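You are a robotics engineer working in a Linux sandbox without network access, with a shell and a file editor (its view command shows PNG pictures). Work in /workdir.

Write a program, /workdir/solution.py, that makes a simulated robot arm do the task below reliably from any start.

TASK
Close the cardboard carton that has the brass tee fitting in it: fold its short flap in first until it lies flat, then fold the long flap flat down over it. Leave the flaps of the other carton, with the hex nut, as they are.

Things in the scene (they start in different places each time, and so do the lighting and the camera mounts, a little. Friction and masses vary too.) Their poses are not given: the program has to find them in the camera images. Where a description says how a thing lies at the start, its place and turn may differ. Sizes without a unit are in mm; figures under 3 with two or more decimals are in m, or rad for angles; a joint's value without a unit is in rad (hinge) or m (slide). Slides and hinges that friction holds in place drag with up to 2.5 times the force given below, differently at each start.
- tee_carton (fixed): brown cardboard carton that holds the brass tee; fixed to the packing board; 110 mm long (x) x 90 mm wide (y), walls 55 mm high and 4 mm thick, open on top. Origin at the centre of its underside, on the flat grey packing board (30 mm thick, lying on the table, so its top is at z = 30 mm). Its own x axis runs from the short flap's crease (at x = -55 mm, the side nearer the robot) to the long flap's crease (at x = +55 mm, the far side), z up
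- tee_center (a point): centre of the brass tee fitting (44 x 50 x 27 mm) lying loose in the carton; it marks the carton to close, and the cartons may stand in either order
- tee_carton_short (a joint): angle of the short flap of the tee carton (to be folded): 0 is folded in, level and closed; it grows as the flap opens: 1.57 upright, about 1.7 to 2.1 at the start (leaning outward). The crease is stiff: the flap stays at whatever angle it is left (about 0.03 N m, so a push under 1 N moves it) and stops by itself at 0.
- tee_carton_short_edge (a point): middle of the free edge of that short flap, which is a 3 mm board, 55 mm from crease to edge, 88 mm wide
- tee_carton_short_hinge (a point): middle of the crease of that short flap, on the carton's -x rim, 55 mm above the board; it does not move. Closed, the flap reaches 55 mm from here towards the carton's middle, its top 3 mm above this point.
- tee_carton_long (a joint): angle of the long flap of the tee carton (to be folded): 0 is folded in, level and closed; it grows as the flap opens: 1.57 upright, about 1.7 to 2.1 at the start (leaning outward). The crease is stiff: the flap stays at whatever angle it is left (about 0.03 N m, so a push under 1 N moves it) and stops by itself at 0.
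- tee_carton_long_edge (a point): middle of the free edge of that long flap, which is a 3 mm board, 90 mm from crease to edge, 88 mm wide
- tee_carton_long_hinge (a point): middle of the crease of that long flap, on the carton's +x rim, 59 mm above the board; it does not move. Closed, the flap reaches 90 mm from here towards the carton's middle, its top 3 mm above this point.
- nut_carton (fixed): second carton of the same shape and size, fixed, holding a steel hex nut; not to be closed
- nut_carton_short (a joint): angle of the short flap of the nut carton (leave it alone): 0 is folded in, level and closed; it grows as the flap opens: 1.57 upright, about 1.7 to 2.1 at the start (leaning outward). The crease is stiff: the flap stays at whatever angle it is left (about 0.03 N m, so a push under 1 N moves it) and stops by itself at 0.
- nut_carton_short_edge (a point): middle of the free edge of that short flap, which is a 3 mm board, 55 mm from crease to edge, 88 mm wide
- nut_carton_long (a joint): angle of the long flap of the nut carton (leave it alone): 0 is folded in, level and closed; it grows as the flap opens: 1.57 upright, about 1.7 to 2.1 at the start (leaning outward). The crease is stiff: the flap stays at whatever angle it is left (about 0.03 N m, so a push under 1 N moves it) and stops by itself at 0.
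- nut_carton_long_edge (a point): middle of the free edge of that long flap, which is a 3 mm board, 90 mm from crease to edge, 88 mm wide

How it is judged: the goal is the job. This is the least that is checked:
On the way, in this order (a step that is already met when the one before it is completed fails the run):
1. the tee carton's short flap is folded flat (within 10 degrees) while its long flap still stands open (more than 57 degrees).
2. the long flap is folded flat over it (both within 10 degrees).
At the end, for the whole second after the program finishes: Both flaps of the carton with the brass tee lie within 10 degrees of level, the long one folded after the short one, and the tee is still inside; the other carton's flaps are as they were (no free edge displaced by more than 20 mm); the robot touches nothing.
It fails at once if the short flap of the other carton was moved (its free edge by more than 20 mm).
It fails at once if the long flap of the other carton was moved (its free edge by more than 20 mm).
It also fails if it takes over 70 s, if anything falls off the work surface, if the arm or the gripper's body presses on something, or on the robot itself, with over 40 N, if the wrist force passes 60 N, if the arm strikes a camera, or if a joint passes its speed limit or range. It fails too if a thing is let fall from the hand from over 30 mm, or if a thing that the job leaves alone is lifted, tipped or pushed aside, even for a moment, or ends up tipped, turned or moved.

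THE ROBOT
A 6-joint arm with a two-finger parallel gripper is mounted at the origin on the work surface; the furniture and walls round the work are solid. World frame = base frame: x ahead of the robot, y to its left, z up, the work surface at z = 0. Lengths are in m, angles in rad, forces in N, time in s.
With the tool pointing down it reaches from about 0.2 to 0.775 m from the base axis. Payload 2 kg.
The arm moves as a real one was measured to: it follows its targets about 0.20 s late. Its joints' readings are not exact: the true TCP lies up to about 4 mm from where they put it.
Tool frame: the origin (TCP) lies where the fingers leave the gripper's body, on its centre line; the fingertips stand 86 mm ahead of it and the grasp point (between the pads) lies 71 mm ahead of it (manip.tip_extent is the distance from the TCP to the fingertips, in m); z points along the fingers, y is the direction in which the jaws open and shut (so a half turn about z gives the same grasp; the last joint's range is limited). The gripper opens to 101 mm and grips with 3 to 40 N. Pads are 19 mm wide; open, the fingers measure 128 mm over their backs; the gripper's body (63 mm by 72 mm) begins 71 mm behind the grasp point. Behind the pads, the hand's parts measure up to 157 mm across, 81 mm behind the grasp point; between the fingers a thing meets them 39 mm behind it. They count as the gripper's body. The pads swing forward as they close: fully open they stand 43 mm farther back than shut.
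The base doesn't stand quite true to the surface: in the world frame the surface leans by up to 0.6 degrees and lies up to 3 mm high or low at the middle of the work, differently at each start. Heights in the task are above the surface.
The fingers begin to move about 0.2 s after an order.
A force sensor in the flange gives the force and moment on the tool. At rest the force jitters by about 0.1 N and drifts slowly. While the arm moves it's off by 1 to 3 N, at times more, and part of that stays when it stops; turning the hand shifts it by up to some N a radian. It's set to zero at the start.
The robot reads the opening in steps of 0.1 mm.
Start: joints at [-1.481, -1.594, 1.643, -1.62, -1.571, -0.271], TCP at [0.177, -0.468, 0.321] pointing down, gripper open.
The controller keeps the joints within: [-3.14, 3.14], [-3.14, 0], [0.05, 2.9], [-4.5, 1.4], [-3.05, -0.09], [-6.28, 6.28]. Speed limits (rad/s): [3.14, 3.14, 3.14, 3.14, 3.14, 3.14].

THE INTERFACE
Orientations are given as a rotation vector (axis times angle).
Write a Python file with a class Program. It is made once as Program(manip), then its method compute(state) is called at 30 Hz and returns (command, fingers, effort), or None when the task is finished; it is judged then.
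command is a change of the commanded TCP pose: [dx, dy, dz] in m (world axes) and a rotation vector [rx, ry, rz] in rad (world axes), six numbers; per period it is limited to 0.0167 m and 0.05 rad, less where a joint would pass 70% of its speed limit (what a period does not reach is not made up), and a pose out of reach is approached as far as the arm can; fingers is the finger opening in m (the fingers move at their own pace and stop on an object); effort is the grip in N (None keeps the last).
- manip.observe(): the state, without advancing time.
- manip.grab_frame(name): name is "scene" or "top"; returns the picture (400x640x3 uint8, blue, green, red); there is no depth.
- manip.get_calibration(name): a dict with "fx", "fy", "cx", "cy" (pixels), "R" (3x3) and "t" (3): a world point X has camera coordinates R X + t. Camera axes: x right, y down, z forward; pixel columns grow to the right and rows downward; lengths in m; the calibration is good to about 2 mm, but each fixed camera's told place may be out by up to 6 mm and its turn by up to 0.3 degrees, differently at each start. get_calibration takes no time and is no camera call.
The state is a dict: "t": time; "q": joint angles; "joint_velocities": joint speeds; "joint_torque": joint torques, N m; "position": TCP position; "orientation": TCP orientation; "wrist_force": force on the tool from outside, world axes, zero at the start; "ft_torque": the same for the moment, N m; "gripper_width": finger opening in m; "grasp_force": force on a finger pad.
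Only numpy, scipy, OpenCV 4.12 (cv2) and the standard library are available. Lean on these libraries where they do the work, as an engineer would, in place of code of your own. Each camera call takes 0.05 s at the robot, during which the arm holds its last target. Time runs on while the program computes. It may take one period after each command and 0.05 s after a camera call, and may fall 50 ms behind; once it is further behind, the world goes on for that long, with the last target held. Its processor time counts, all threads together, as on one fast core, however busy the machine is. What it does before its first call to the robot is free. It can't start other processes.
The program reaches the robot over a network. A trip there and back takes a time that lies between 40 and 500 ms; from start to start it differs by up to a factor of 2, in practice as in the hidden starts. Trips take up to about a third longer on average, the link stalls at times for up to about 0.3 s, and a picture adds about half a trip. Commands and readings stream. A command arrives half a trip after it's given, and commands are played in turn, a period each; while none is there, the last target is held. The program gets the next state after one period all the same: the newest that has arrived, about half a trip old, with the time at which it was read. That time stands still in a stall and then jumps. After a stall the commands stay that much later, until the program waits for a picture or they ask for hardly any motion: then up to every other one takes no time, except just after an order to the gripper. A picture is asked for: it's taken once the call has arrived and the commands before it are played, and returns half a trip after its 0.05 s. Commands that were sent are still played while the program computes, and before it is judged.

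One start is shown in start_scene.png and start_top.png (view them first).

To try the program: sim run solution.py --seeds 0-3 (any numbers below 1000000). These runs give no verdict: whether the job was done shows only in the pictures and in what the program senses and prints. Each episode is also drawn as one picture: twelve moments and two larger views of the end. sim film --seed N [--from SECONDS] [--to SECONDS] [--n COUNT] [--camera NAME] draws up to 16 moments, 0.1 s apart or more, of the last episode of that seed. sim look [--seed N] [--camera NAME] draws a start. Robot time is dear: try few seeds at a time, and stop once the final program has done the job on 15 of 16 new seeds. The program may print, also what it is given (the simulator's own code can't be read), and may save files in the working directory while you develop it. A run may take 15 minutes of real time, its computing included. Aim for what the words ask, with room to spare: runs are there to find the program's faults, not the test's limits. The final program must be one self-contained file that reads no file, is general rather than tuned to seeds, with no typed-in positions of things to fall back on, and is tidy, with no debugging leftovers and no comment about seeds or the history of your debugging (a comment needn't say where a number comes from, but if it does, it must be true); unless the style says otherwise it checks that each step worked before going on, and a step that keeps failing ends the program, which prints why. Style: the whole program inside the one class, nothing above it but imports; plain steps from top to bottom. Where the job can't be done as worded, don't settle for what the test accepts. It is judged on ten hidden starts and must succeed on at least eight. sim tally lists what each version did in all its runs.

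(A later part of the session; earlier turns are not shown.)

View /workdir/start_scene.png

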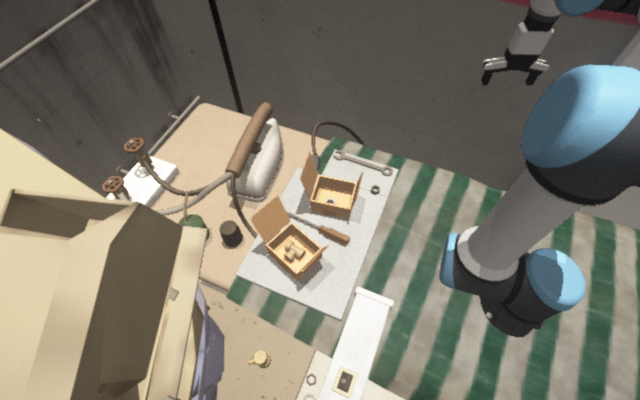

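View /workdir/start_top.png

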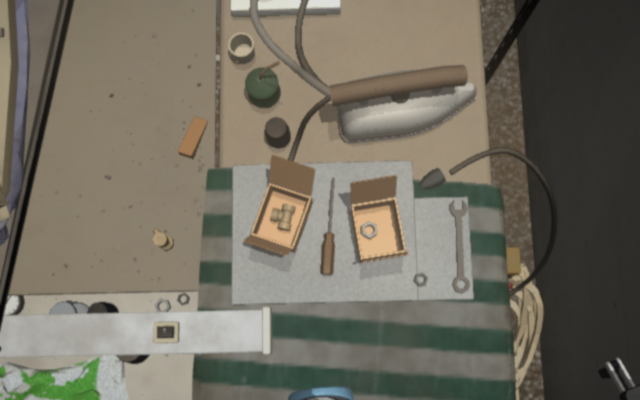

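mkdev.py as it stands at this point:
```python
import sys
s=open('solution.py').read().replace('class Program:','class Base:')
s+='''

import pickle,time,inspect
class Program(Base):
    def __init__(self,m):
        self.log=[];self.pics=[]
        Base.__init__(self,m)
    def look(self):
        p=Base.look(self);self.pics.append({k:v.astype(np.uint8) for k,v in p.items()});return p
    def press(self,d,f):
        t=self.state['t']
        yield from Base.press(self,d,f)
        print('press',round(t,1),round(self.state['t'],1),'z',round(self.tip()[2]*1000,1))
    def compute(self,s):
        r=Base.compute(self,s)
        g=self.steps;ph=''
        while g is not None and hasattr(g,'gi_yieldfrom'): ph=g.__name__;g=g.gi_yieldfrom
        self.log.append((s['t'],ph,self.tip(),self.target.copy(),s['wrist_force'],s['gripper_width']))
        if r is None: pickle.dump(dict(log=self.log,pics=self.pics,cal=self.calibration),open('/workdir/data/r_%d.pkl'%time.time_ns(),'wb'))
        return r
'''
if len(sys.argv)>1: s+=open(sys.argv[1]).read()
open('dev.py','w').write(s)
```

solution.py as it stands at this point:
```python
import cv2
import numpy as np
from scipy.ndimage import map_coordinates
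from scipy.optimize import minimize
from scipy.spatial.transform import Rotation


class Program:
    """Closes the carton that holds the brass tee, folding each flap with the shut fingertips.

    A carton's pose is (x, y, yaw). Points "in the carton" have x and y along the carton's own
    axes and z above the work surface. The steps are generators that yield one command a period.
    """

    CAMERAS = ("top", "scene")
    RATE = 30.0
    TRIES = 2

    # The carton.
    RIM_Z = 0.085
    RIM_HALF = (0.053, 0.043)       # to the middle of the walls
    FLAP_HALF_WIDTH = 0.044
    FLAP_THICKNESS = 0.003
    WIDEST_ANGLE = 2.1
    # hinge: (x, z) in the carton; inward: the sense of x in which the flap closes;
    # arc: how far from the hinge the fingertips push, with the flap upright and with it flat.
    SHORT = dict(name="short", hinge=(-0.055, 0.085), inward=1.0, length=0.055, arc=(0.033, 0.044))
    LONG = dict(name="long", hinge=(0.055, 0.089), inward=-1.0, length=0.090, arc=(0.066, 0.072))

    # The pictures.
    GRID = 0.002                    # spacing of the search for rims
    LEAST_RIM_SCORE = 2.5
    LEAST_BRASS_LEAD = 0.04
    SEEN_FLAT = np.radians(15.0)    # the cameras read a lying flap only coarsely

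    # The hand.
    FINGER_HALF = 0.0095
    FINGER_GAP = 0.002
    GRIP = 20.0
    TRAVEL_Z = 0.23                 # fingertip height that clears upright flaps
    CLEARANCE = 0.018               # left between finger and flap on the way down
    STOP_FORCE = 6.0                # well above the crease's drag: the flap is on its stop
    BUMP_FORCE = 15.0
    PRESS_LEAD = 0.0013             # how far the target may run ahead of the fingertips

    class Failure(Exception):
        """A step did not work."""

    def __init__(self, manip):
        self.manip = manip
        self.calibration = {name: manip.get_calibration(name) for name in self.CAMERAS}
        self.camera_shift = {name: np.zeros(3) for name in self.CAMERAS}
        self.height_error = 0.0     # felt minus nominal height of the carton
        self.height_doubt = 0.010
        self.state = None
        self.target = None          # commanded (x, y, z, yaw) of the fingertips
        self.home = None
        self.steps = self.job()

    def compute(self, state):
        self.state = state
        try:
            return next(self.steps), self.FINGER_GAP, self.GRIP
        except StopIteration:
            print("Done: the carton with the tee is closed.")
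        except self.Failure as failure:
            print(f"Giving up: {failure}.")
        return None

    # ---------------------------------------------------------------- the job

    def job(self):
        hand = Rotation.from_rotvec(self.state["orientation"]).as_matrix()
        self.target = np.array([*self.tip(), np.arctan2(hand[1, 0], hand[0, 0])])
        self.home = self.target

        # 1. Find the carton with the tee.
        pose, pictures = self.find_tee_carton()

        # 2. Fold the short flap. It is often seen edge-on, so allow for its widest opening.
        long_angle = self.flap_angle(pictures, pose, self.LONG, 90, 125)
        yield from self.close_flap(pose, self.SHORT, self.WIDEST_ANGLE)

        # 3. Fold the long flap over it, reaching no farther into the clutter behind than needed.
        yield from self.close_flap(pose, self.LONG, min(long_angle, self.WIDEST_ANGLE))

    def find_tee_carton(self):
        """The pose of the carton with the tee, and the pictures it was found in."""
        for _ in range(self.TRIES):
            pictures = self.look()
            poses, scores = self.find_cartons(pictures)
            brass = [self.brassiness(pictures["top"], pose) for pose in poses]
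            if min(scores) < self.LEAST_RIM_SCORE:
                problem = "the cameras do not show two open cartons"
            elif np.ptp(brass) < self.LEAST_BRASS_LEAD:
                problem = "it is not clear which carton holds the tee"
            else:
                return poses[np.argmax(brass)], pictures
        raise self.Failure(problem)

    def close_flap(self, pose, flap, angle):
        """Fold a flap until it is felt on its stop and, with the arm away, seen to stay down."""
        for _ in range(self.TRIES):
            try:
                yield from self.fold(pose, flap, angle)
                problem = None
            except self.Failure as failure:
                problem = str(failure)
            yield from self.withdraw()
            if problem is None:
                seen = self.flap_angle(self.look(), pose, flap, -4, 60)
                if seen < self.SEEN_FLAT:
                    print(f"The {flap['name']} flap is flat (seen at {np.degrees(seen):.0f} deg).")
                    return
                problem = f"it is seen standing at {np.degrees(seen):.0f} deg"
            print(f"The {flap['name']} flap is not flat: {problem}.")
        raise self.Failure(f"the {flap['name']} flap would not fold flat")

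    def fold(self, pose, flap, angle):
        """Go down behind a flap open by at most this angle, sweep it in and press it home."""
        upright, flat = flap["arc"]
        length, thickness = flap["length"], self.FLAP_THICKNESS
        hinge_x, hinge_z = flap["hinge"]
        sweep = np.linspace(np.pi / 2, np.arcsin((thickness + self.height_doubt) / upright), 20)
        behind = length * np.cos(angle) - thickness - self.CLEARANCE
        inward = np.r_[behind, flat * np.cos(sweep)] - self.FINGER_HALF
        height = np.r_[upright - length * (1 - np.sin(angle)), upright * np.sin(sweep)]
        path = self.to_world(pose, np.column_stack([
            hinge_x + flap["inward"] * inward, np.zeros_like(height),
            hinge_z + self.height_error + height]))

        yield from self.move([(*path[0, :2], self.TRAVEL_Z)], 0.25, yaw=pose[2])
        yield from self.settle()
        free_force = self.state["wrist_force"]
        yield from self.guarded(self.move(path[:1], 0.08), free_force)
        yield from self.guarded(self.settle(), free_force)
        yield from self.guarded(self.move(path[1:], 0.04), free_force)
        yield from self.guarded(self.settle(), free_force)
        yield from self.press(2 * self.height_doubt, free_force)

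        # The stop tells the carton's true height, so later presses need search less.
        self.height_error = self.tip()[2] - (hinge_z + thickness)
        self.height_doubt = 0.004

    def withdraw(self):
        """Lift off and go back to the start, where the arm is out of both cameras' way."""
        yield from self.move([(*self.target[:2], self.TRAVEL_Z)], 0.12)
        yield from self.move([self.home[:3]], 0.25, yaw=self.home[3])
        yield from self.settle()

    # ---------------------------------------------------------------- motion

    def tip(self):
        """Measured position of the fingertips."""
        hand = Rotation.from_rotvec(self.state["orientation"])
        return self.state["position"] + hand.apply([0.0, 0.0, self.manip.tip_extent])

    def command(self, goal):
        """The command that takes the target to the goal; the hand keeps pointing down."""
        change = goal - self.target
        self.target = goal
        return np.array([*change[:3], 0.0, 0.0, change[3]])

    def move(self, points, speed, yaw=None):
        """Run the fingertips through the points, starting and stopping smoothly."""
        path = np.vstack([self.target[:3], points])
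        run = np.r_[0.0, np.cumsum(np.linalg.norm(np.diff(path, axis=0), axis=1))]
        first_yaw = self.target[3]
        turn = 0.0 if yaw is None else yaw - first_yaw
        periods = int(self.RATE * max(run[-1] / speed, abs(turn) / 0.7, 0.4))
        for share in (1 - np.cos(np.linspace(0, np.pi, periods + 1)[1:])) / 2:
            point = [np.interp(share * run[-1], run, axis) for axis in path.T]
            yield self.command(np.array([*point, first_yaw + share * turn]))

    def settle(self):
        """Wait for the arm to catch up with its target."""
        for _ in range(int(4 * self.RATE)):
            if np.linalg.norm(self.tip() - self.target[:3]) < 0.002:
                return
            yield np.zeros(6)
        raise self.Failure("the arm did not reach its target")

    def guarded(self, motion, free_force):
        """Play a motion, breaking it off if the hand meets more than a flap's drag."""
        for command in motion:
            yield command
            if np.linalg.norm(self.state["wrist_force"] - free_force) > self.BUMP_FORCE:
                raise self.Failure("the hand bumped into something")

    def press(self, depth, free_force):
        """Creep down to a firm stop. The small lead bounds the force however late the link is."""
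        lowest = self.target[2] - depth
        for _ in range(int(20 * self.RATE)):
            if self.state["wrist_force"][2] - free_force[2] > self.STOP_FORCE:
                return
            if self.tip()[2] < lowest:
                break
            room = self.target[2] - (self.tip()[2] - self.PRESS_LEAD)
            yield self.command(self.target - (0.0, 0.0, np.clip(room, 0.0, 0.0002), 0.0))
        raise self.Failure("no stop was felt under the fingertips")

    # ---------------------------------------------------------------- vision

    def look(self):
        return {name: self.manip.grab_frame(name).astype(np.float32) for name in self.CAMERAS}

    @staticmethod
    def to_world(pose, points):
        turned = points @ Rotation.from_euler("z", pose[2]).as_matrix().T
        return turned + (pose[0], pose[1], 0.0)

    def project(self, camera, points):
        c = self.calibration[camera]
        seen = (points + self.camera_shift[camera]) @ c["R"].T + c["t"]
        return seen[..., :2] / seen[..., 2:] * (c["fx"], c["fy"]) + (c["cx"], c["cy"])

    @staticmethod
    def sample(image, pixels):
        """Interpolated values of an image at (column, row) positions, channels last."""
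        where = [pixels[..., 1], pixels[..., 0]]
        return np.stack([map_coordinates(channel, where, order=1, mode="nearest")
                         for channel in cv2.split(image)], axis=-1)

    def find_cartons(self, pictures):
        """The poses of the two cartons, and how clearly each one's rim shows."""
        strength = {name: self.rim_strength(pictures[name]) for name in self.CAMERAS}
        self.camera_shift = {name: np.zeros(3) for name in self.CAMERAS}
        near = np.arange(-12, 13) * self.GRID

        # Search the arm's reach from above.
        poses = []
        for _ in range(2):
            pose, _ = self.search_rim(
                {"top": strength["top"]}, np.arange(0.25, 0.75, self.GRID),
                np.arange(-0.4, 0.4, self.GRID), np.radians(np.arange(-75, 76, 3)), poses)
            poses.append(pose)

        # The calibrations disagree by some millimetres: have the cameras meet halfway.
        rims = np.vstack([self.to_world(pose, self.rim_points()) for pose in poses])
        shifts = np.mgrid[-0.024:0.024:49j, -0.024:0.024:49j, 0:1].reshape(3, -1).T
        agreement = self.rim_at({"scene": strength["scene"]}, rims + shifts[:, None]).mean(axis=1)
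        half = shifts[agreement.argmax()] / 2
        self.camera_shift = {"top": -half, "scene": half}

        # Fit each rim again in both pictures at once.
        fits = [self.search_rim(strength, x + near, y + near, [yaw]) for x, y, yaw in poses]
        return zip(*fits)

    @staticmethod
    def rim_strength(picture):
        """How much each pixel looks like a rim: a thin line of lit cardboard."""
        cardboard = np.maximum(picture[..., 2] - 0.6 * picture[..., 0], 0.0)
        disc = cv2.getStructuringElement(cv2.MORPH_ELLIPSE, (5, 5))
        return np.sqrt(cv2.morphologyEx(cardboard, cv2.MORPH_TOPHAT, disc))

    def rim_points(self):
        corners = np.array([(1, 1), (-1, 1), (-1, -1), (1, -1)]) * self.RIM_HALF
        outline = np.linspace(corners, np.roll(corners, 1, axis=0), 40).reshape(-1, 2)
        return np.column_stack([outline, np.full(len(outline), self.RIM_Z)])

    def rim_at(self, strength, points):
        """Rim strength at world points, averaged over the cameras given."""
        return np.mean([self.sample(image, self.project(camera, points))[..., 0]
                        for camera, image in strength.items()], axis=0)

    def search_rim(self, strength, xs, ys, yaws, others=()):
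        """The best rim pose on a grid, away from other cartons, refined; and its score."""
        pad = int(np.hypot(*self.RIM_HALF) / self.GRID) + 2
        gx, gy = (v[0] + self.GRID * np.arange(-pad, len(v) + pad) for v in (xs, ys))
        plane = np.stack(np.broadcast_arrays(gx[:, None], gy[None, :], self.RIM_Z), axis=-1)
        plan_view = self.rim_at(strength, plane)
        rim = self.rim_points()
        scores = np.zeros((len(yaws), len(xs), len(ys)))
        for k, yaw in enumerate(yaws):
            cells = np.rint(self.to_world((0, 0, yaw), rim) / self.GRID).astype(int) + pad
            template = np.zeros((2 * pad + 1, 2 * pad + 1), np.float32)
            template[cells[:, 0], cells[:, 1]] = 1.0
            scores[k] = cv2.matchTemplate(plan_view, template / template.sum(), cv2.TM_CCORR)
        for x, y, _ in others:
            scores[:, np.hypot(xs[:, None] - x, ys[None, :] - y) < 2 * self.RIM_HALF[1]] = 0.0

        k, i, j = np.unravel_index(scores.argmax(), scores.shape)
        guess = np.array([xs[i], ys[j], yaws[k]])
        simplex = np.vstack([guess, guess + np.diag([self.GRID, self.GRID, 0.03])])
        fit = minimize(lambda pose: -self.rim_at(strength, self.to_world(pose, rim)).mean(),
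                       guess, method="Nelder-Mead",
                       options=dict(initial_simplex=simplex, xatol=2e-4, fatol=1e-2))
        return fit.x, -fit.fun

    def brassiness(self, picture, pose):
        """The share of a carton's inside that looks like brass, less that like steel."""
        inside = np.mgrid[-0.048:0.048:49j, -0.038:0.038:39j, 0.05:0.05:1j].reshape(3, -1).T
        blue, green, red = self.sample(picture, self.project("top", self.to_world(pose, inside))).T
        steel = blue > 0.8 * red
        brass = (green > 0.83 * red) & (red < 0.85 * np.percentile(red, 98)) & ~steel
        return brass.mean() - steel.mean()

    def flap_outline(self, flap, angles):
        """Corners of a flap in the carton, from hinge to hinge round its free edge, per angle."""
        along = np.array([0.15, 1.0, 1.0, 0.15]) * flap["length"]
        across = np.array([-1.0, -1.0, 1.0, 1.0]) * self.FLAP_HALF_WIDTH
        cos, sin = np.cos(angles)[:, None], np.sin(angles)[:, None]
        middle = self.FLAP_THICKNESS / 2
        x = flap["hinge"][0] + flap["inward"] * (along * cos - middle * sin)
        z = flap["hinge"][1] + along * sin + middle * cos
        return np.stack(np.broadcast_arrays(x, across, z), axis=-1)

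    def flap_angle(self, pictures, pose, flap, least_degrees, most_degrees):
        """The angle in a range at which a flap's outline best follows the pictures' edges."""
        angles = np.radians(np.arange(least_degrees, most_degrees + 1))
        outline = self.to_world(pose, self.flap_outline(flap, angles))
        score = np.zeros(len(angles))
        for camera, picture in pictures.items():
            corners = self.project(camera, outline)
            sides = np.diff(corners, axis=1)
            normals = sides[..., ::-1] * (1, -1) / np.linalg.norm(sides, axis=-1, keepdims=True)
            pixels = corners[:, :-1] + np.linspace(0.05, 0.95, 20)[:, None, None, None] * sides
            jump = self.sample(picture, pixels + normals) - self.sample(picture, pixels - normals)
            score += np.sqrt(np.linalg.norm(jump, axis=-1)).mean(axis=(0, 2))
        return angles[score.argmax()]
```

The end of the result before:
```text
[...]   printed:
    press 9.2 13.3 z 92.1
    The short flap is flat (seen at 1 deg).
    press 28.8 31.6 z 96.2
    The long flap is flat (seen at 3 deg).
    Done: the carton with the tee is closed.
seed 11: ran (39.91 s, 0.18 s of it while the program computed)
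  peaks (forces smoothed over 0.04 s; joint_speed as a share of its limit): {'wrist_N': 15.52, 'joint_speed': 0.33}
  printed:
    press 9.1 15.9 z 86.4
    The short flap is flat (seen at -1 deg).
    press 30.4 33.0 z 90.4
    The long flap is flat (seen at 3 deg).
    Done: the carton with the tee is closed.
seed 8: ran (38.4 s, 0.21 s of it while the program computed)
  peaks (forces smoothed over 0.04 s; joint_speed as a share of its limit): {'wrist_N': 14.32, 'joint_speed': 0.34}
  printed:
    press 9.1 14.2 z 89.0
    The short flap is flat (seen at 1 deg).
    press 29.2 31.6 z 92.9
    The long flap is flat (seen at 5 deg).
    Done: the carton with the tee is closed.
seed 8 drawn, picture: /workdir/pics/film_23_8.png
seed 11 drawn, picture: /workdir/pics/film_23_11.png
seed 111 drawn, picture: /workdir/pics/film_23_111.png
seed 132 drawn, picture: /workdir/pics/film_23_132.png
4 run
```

```bash
cd /workdir; cat > t2.py <<'E'
import pickle,glob,cv2,numpy as np,sys
from solution import Program
class M:
    def __init__(s,d): s.d=d; s.tip_extent=.0862
    def get_calibration(s,n): return s.d['cal'][n]
O=[]
for f in sorted(glob.glob('data/r_*'))[int(sys.argv[1]):]:
    d=pickle.load(open(f,'rb'));p=Program(M(d));P=[{k:v.astype(np.float32) for k,v in x.items()} for x in d['pics']]
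    c=max(list(p.find_cartons(P[0]))[0],key=lambda c:p.brassiness(P[0]['top'],c))
    row=[]
    for cam in p.CAMERAS:
        u,v=p.project(cam,np.array([*c[:2],.09])).astype(int)
        for x in d['pics'][1:]: row.append(cv2.resize(x[cam][v-45:v+45,u-45:u+45],None,fx=4,fy=4,interpolation=cv2.INTER_CUBIC))
    O.append(np.hstack(row))
    # force per phase
    L=d['log'];out=[];i=0;f0=None
    import itertools
    for ph,g in itertools.groupby(L,key=lambda l:l[1]):
        g=list(g)
        if ph=='guarded':
            F=np.array([l[4] for l in g]);out.append('guard max %.1f'%np.linalg.norm(F-F[0],axis=1).max());f0=F[0]
        if ph=='press': out.append('press fz start %.1f'%(g[0][4]-f0)[2])
    print(c.round(3),out)
w=max(o.shape[1] for o in O)
cv2.imwrite('cl.png',np.vstack([np.pad(o,((0,0),(0,w-o.shape[1]),(0,0))) for o in O]))
E
python3 t2.py 1; sim film --seed 8 --from 22 --to 28 --n 6 --camera scene; sim tally
```

View /workdir/cl.png

View /workdir/pics/film_23_11.png

```text
[ 0.525  0.086 -0.189] ['guard max 3.6', 'press fz start 1.2', 'guard max 3.0', 'press fz start 1.5']
[0.548 0.096 0.105] ['guard max 3.4', 'press fz start -0.0', 'guard max 3.0', 'press fz start 1.2']
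[ 0.569 -0.072  0.14 ] ['guard max 3.8', 'press fz start 1.5', 'guard max 3.1', 'press fz start 0.5']
[ 0.512  0.001 -0.656] ['guard max 3.0', 'press fz start 0.5', 'guard max 3.4', 'press fz start 0.9']
picture: /workdir/pics/part_1_8.png
version 1, grab.py: 2 runs, on seeds 0-1; peak wrist force 0 N, highest fall 0 mm, largest shift of a thing to be left alone 0 mm
version 2, grab.py: 16 runs, on seeds 2-11,106,111,117,132,138,141; peak wrist force 0 N, highest fall 0 mm, largest shift of a thing to be left alone 0 mm
version 3, dev.py: 1 runs, on seeds 0; peak wrist force 34 N, highest fall 0 mm, largest shift of a thing to be left alone 0 mm
version 4, dev.py: 4 runs, on seeds 8,11,111,132; peak wrist force 16 N, highest fall 0 mm, largest shift of a thing to be left alone 0 mm
The program as it stands hasn't run.
```

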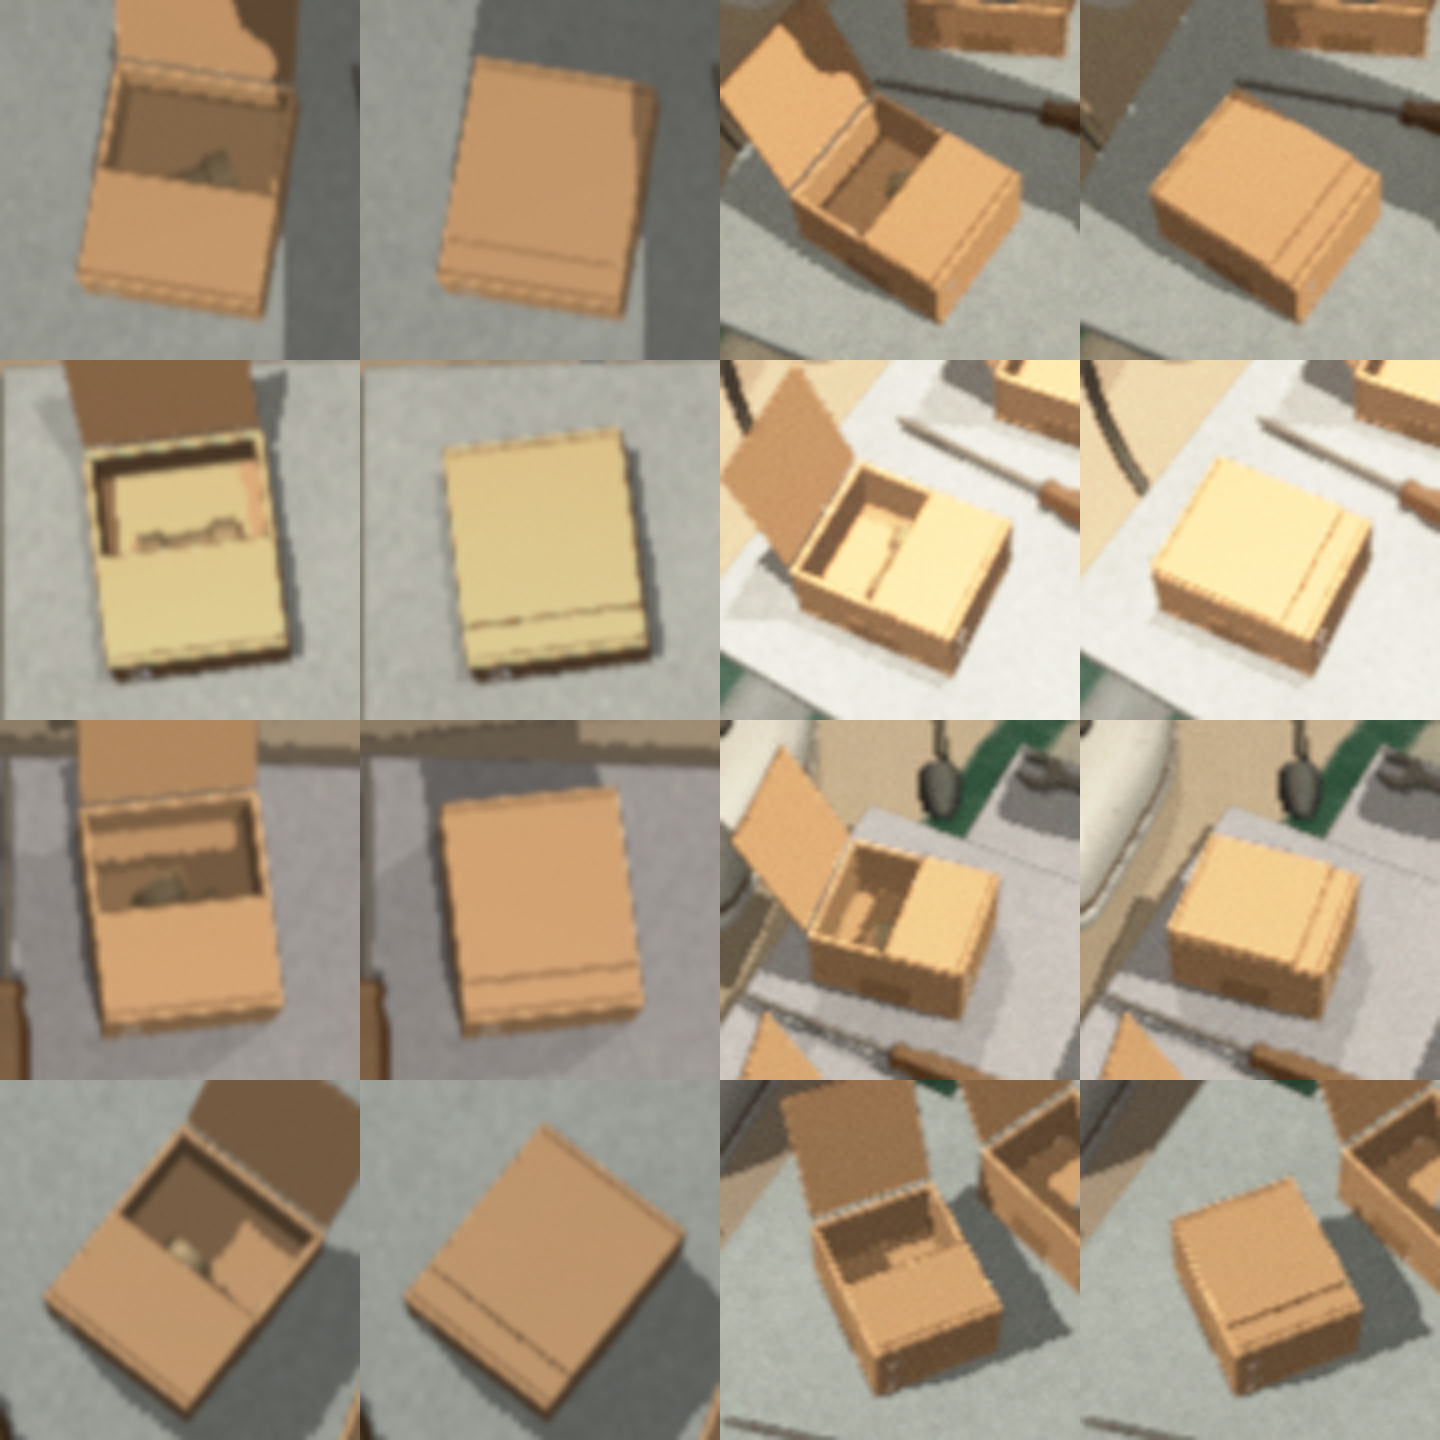

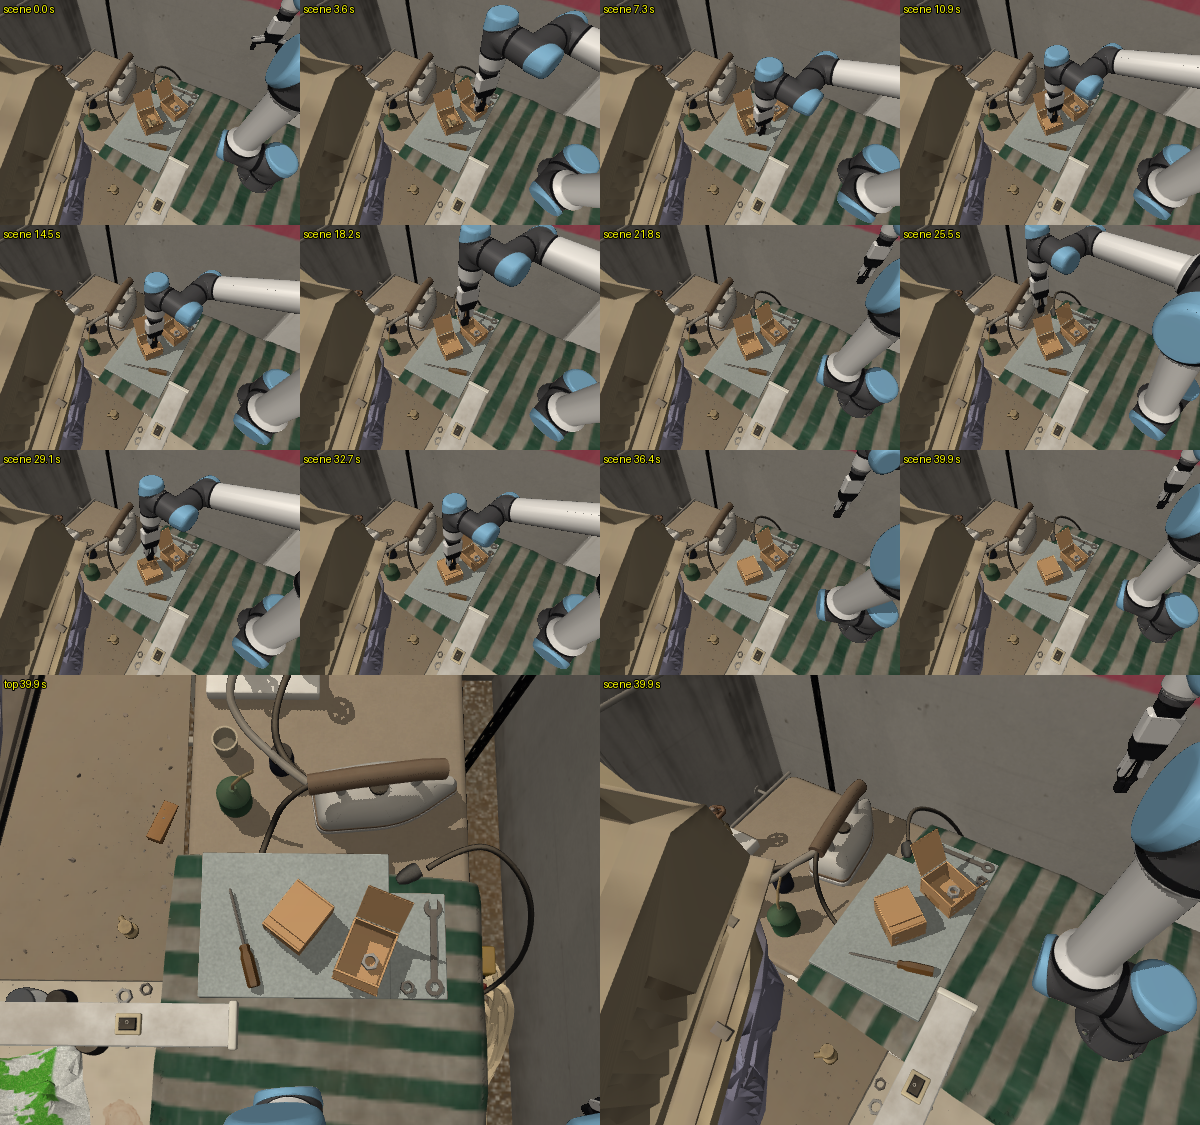

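```bash
cd /workdir; python3 - <<'E'
s=open('solution.py').read()
s=s.replace('''        yield from self.press(2 * self.height_doubt, free_force)

        # The stop tells the carton's true height, so later presses need search less.
        self.height_error = self.tip()[2] - (hinge_z + thickness)
        self.height_doubt = 0.004
''','''        yield from self.press(2 * self.height_doubt, free_force)
        return self.tip()[2] - (hinge_z + thickness)
''')
s=s.replace('''        """Go down behind a flap open by at most this angle, sweep it in and press it home."""
''','''        """Go down behind a flap open by at most this angle, sweep it in and press it home.

        Returns how far above its nominal height the stop was felt.
        """
''')
s=s.replace("                yield from self.fold(pose, flap, angle)\n","                height_error = yield from self.fold(pose, flap, angle)\n")
s=s.replace(''' deg).")
                    return
''',''' deg).")
                    # The stop gave the carton's true height, so the next press searches less.
                    self.height_error, self.height_doubt = height_error, 0.004
                    return
''')
s=s.replace("self.height_doubt = 0.010","self.height_doubt = 0.012   # how far from there a flap's stop may lie")
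open('solution.py','w').write(s)
E
for k in short long; do cat > inj.py <<E

    injected=False
    def fold(self,pose,flap,angle):
        if flap['name']=='$k' and not self.injected:
            self.injected=True;old=self.height_doubt;self.height_doubt=0.018 if '$k'=='short' else 0.022
            self.press=lambda d,f: iter(())
            r=yield from Base.fold(self,pose,flap,angle)
            del self.press;self.height_doubt=old
            return r
        return (yield from Base.fold(self,pose,flap,angle))
E
python3 mkdev.py inj.py; sim run dev.py --seeds $([ $k = short ] && echo 4 || echo 9); done; python3 t2.py 5
```

View /workdir/cl.png

```text
seed 4: ran (56.8 s, 0.11 s of it while the program computed)
  peaks (forces smoothed over 0.04 s; joint_speed as a share of its limit): {'wrist_N': 16.43, 'joint_speed': 0.37}
  printed:
    The short flap is not flat: it is seen standing at 27 deg.
    press 24.1 30.4 z 92.3
    The short flap is flat (seen at -1 deg).
    press 46.1 49.4 z 96.1
    The long flap is flat (seen at -4 deg).
    Done: the carton with the tee is closed.
seed 4 drawn, picture: /workdir/pics/film_24_4.png
1 run
seed 9: ran (50.12 s, 0.18 s of it while the program computed)
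  peaks (forces smoothed over 0.04 s; joint_speed as a share of its limit): {'wrist_N': 14.0, 'joint_speed': 0.27}
  printed:
    press 8.4 14.4 z 88.8
    The short flap is flat (seen at 3 deg).
    The long flap is not flat: it is seen standing at 20 deg.
    press 41.2 43.7 z 92.5
    The long flap is flat (seen at 4 deg).
    Done: the carton with the tee is closed.
seed 9 drawn, picture: /workdir/pics/film_25_9.png
1 run
[ 0.507  0.107 -0.19 ] ['guard max 4.5', 'guard max 2.9', 'press fz start 0.9', 'guard max 3.0', 'press fz start -0.4']
[ 0.581 -0.085  0.275] ['guard max 2.5', 'press fz start 0.3', 'guard max 2.0', 'guard max 2.5', 'press fz start 1.0']
```

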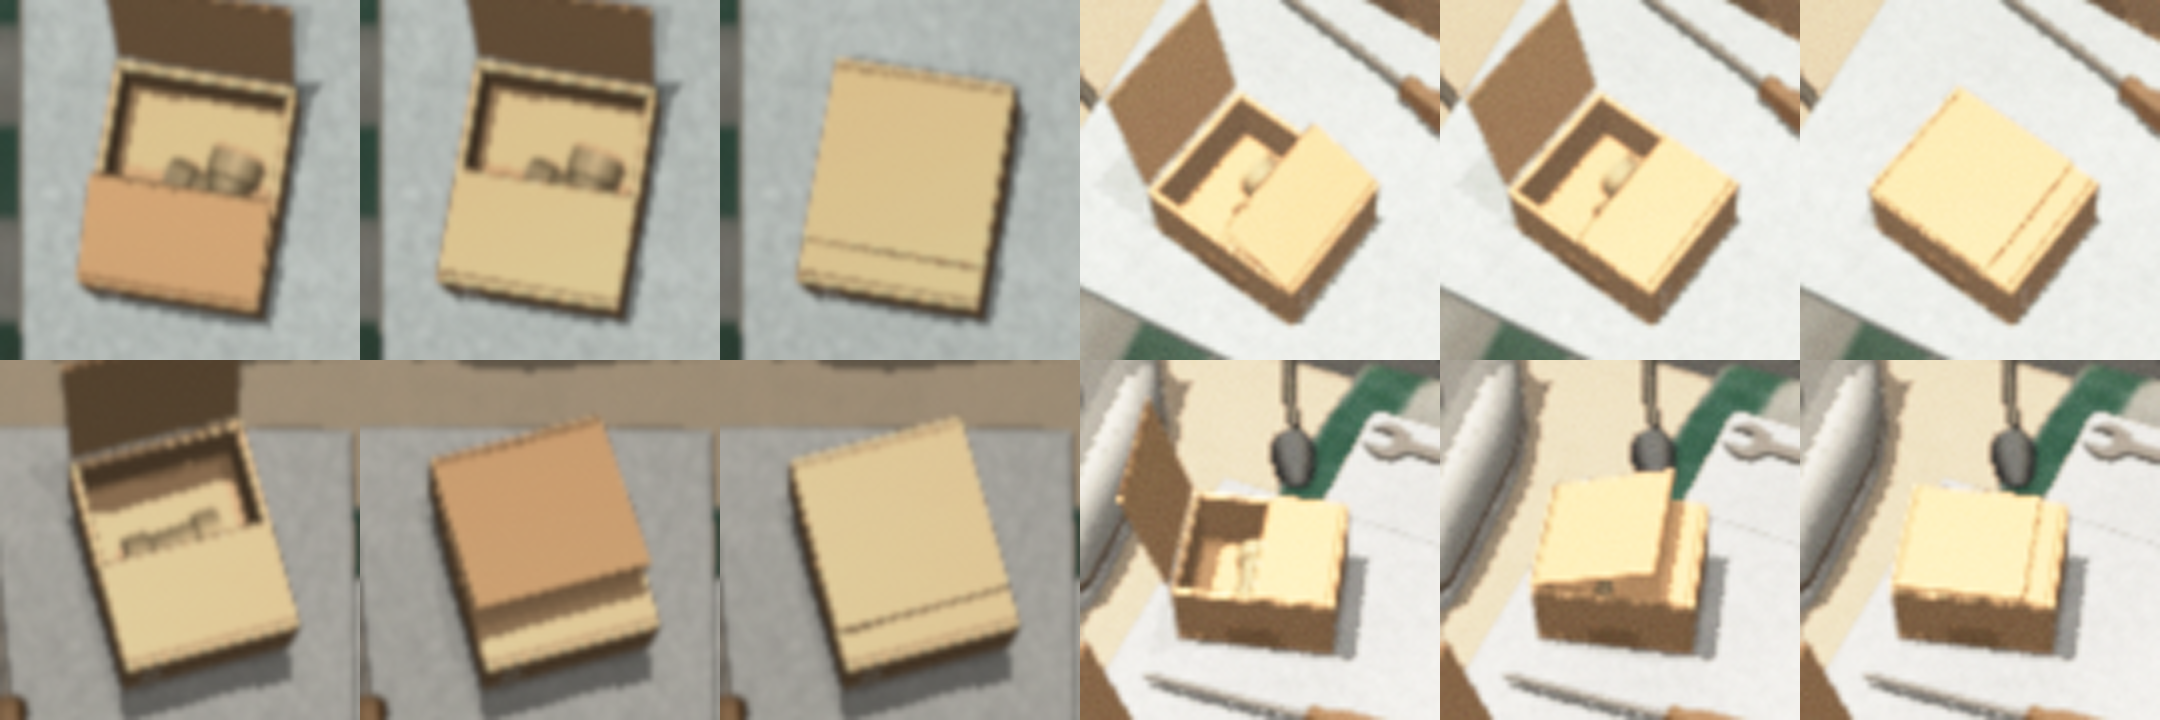

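```bash
cd /workdir; sim run solution.py --seeds 2000-2007
```

```text
seed 2000: ran (34.08 s, 0.11 s of it while the program computed)
  peaks (forces smoothed over 0.04 s; joint_speed as a share of its limit): {'wrist_N': 14.43, 'joint_speed': 0.3}
  printed:
    The short flap is flat (seen at -1 deg).
    The long flap is flat (seen at 3 deg).
    Done: the carton with the tee is closed.
seed 2001: ran (45.98 s, 0.11 s of it while the program computed)
  peaks (forces smoothed over 0.04 s; joint_speed as a share of its limit): {'wrist_N': 14.73, 'joint_speed': 0.35}
  printed:
    The short flap is flat (seen at 0 deg).
    The long flap is flat (seen at 4 deg).
    Done: the carton with the tee is closed.
seed 2002: ran (39.94 s, 0.25 s of it while the program computed)
  peaks (forces smoothed over 0.04 s; joint_speed as a share of its limit): {'wrist_N': 14.68, 'joint_speed': 0.27}
  printed:
    The short flap is flat (seen at 2 deg).
    The long flap is flat (seen at 4 deg).
    Done: the carton with the tee is closed.
seed 2003: ran (40.89 s, 0.09 s of it while the program computed)
  peaks (forces smoothed over 0.04 s; joint_speed as a share of its limit): {'wrist_N': 14.66, 'joint_speed': 0.28}
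  printed:
    The short flap is flat (seen at -2 deg).
    The long flap is flat (seen at 3 deg).
    Done: the carton with the tee is closed.
seed 2004: ran (37.97 s, 0.18 s of it while the program computed)
  peaks (forces smoothed over 0.04 s; joint_speed as a share of its limit): {'wrist_N': 15.3, 'joint_speed': 0.27}
  printed:
    The short flap is flat (seen at -1 deg).
    The long flap is flat (seen at 4 deg).
    Done: the carton with the tee is closed.
seed 2005: ran (44.14 s, 0.17 s of it while the program computed)
  peaks (forces smoothed over 0.04 s; joint_speed as a share of its limit): {'wrist_N': 16.75, 'joint_speed': 0.35}
  printed:
    The short flap is flat (seen at 2 deg).
    The long flap is flat (seen at 5 deg).
    Done: the carton with the tee is closed.
seed 2006: ran (40.64 s, 0.22 s of it while the program computed)
  peaks (forces smoothed over 0.04 s; joint_speed as a share of its limit): {'wrist_N': 14.0, 'joint_speed': 0.36}
  printed:
    The short flap is flat (seen at -2 deg).
    The long flap is flat (seen at 4 deg).
    Done: the carton with the tee is closed.
seed 2007: ran (42.61 s, 0.38 s of it while the program computed)
  peaks (forces smoothed over 0.04 s; joint_speed as a share of its limit): {'wrist_N': 14.79, 'joint_speed': 0.29}
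  printed:
    The short flap is flat (seen at -1 deg).
    The long flap is flat (seen at 3 deg).
    Done: the carton with the tee is closed.
seed 2000 drawn, picture: /workdir/pics/film_33_2000.png
seed 2001 drawn, picture: /workdir/pics/film_33_2001.png
seed 2002 drawn, picture: /workdir/pics/film_33_2002.png
seed 2003 drawn, picture: /workdir/pics/film_33_2003.png
seed 2004 drawn, picture: /workdir/pics/film_33_2004.png
seed 2005 drawn, picture: /workdir/pics/film_33_2005.png
seed 2006 drawn, picture: /workdir/pics/film_33_2006.png
seed 2007 drawn, picture: /workdir/pics/film_33_2007.png
8 run
```

```bash
cd /workdir; sim run solution.py --seeds 2008-2015; sim tally
python3 - <<'E'
import cv2,glob,numpy as np
o=[]
for s in range(2000,2016):
    im=cv2.imread(glob.glob(f'pics/film_*_{s}.png')[0])
    t=np.hstack([im[800:1030,170:470],im[820:1050,760:980]]);cv2.putText(t,str(s),(5,18),0,.6,(0,255,255),2);o.append(t)
cv2.imwrite('ends.png',np.vstack([np.hstack(o[i:i+4]) for i in range(0,16,4)]))
E
```

View /workdir/ends.png

```text
seed 2008: ran (38.88 s, 0.19 s of it while the program computed)
  peaks (forces smoothed over 0.04 s; joint_speed as a share of its limit): {'wrist_N': 14.55, 'joint_speed': 0.3}
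  printed:
    The short flap is flat (seen at -2 deg).
    The long flap is flat (seen at -4 deg).
    Done: the carton with the tee is closed.
seed 2009: ran (38.21 s, 0.18 s of it while the program computed)
  peaks (forces smoothed over 0.04 s; joint_speed as a share of its limit): {'wrist_N': 16.13, 'joint_speed': 0.35}
  printed:
    The short flap is flat (seen at -2 deg).
    The long flap is flat (seen at 4 deg).
    Done: the carton with the tee is closed.
seed 2010: ran (39.63 s, 0.22 s of it while the program computed)
  peaks (forces smoothed over 0.04 s; joint_speed as a share of its limit): {'wrist_N': 15.06, 'joint_speed': 0.35}
  printed:
    The short flap is flat (seen at 2 deg).
    The long flap is flat (seen at 5 deg).
    Done: the carton with the tee is closed.
seed 2011: ran (41.4 s, 0.18 s of it while the program computed)
  peaks (forces smoothed over 0.04 s; joint_speed as a share of its limit): {'wrist_N': 17.47, 'joint_speed': 0.27}
  printed:
    The short flap is flat (seen at 3 deg).
    The long flap is flat (seen at 3 deg).
    Done: the carton with the tee is closed.
seed 2012: ran (40.13 s, 0.17 s of it while the program computed)
  peaks (forces smoothed over 0.04 s; joint_speed as a share of its limit): {'wrist_N': 14.73, 'joint_speed': 0.35}
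  printed:
    The short flap is flat (seen at 2 deg).
    The long flap is flat (seen at 3 deg).
    Done: the carton with the tee is closed.
seed 2013: ran (34.91 s, 0.24 s of it while the program computed)
  peaks (forces smoothed over 0.04 s; joint_speed as a share of its limit): {'wrist_N': 14.66, 'joint_speed': 0.28}
  printed:
    The short flap is flat (seen at 0 deg).
    The long flap is flat (seen at 4 deg).
    Done: the carton with the tee is closed.
seed 2014: ran (40.12 s, 0.14 s of it while the program computed)
  peaks (forces smoothed over 0.04 s; joint_speed as a share of its limit): {'wrist_N': 14.11, 'joint_speed': 0.35}
  printed:
    The short flap is flat (seen at 0 deg).
    The long flap is flat (seen at 4 deg).
    Done: the carton with the tee is closed.
seed 2015: ran (44.6 s, 0.21 s of it while the program computed)
  peaks (forces smoothed over 0.04 s; joint_speed as a share of its limit): {'wrist_N': 13.39, 'joint_speed': 0.27}
  printed:
    The short flap is flat (seen at 3 deg).
    The long flap is flat (seen at 4 deg).
    Done: the carton with the tee is closed.
seed 2008 drawn, picture: /workdir/pics/film_41_2008.png
seed 2009 drawn, picture: /workdir/pics/film_41_2009.png
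seed 2010 drawn, picture: /workdir/pics/film_41_2010.png
seed 2011 drawn, picture: /workdir/pics/film_41_2011.png
seed 2012 drawn, picture: /workdir/pics/film_41_2012.png
seed 2013 drawn, picture: /workdir/pics/film_41_2013.png
seed 2014 drawn, picture: /workdir/pics/film_41_2014.png
seed 2015 drawn, picture: /workdir/pics/film_41_2015.png
8 run
version 1, grab.py: 2 runs, on seeds 0-1; peak wrist force 0 N, highest fall 0 mm, largest shift of a thing to be left alone 0 mm
version 2, grab.py: 16 runs, on seeds 2-11,106,111,117,132,138,141; peak wrist force 0 N, highest fall 0 mm, largest shift of a thing to be left alone 0 mm
version 3, dev.py: 1 runs, on seeds 0; peak wrist force 34 N, highest fall 0 mm, largest shift of a thing to be left alone 0 mm
version 4, dev.py: 4 runs, on seeds 8,11,111,132; peak wrist force 16 N, highest fall 0 mm, largest shift of a thing to be left alone 0 mm
version 5, dev.py: 1 runs, on seeds 4; peak wrist force 16 N, highest fall 0 mm, largest shift of a thing to be left alone 0 mm
version 6, dev.py: 1 runs, on seeds 9; peak wrist force 14 N, highest fall 0 mm, largest shift of a thing to be left alone 0 mm
version 7, solution.py as it stands: 16 runs, on seeds 2000-2015; peak wrist force 18 N, highest fall 0 mm, largest shift of a thing to be left alone 0 mm
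```

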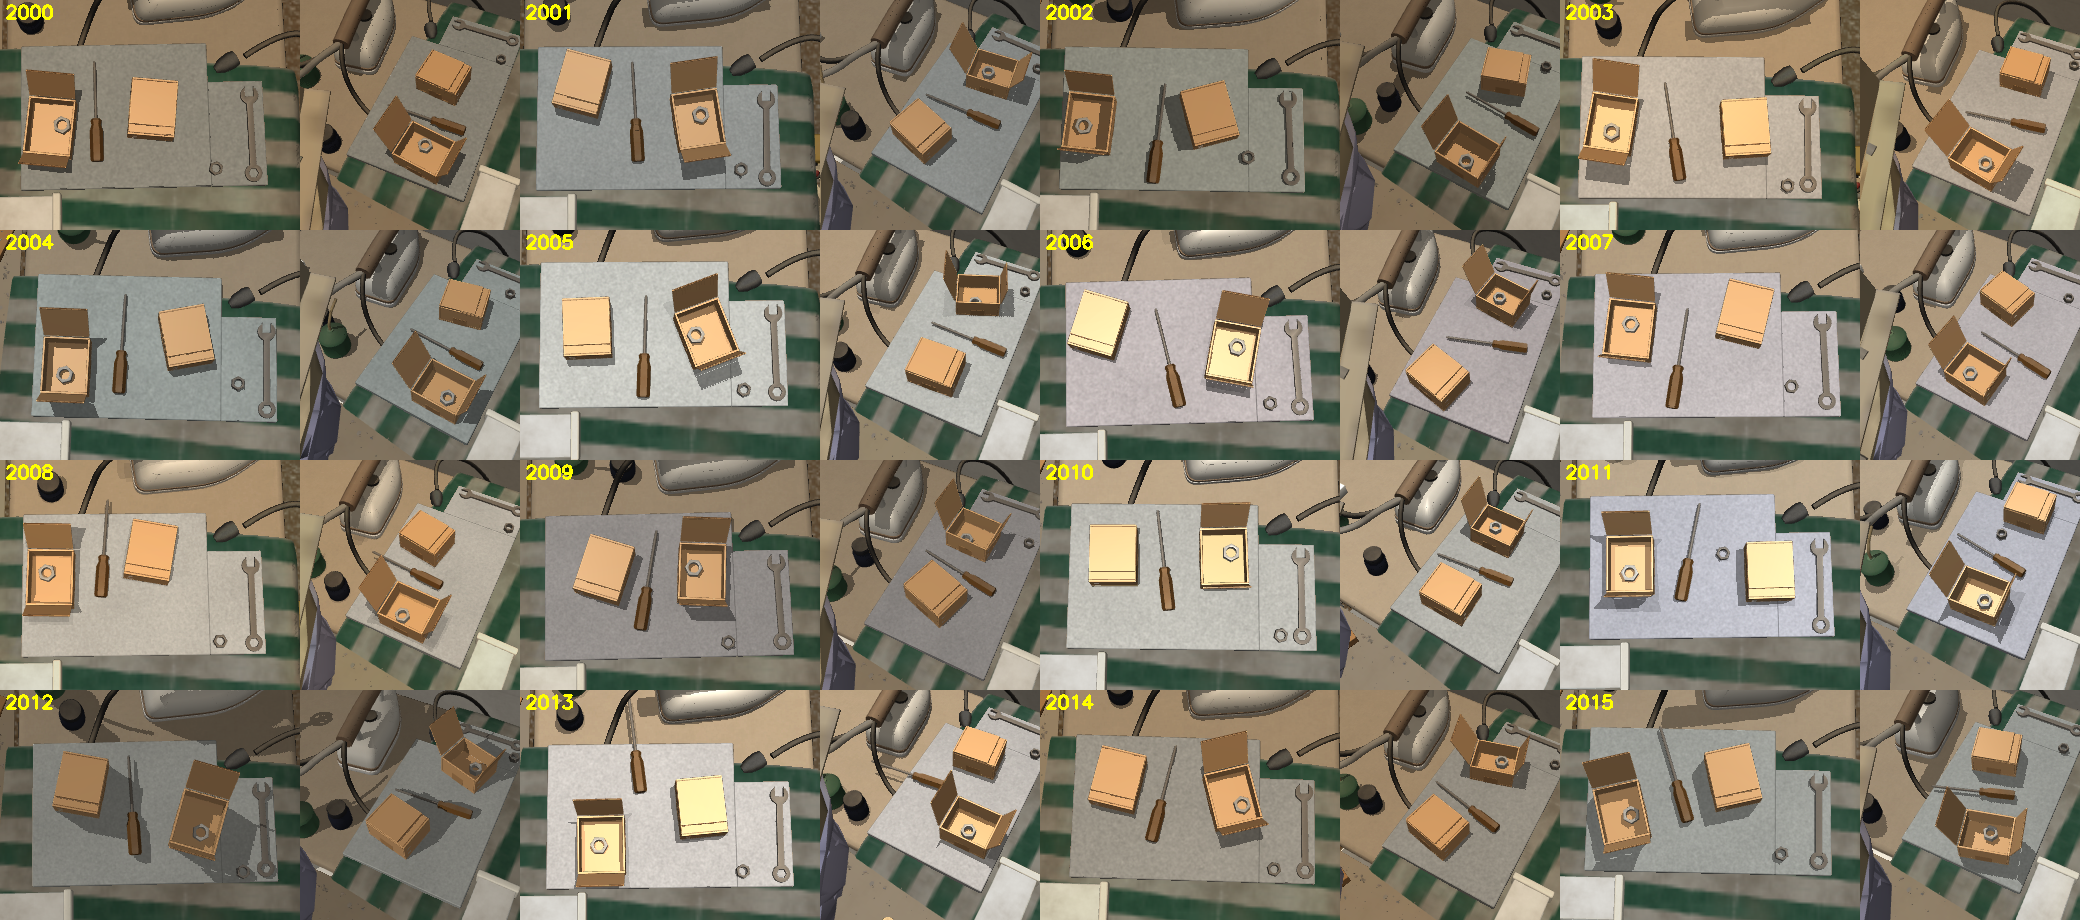

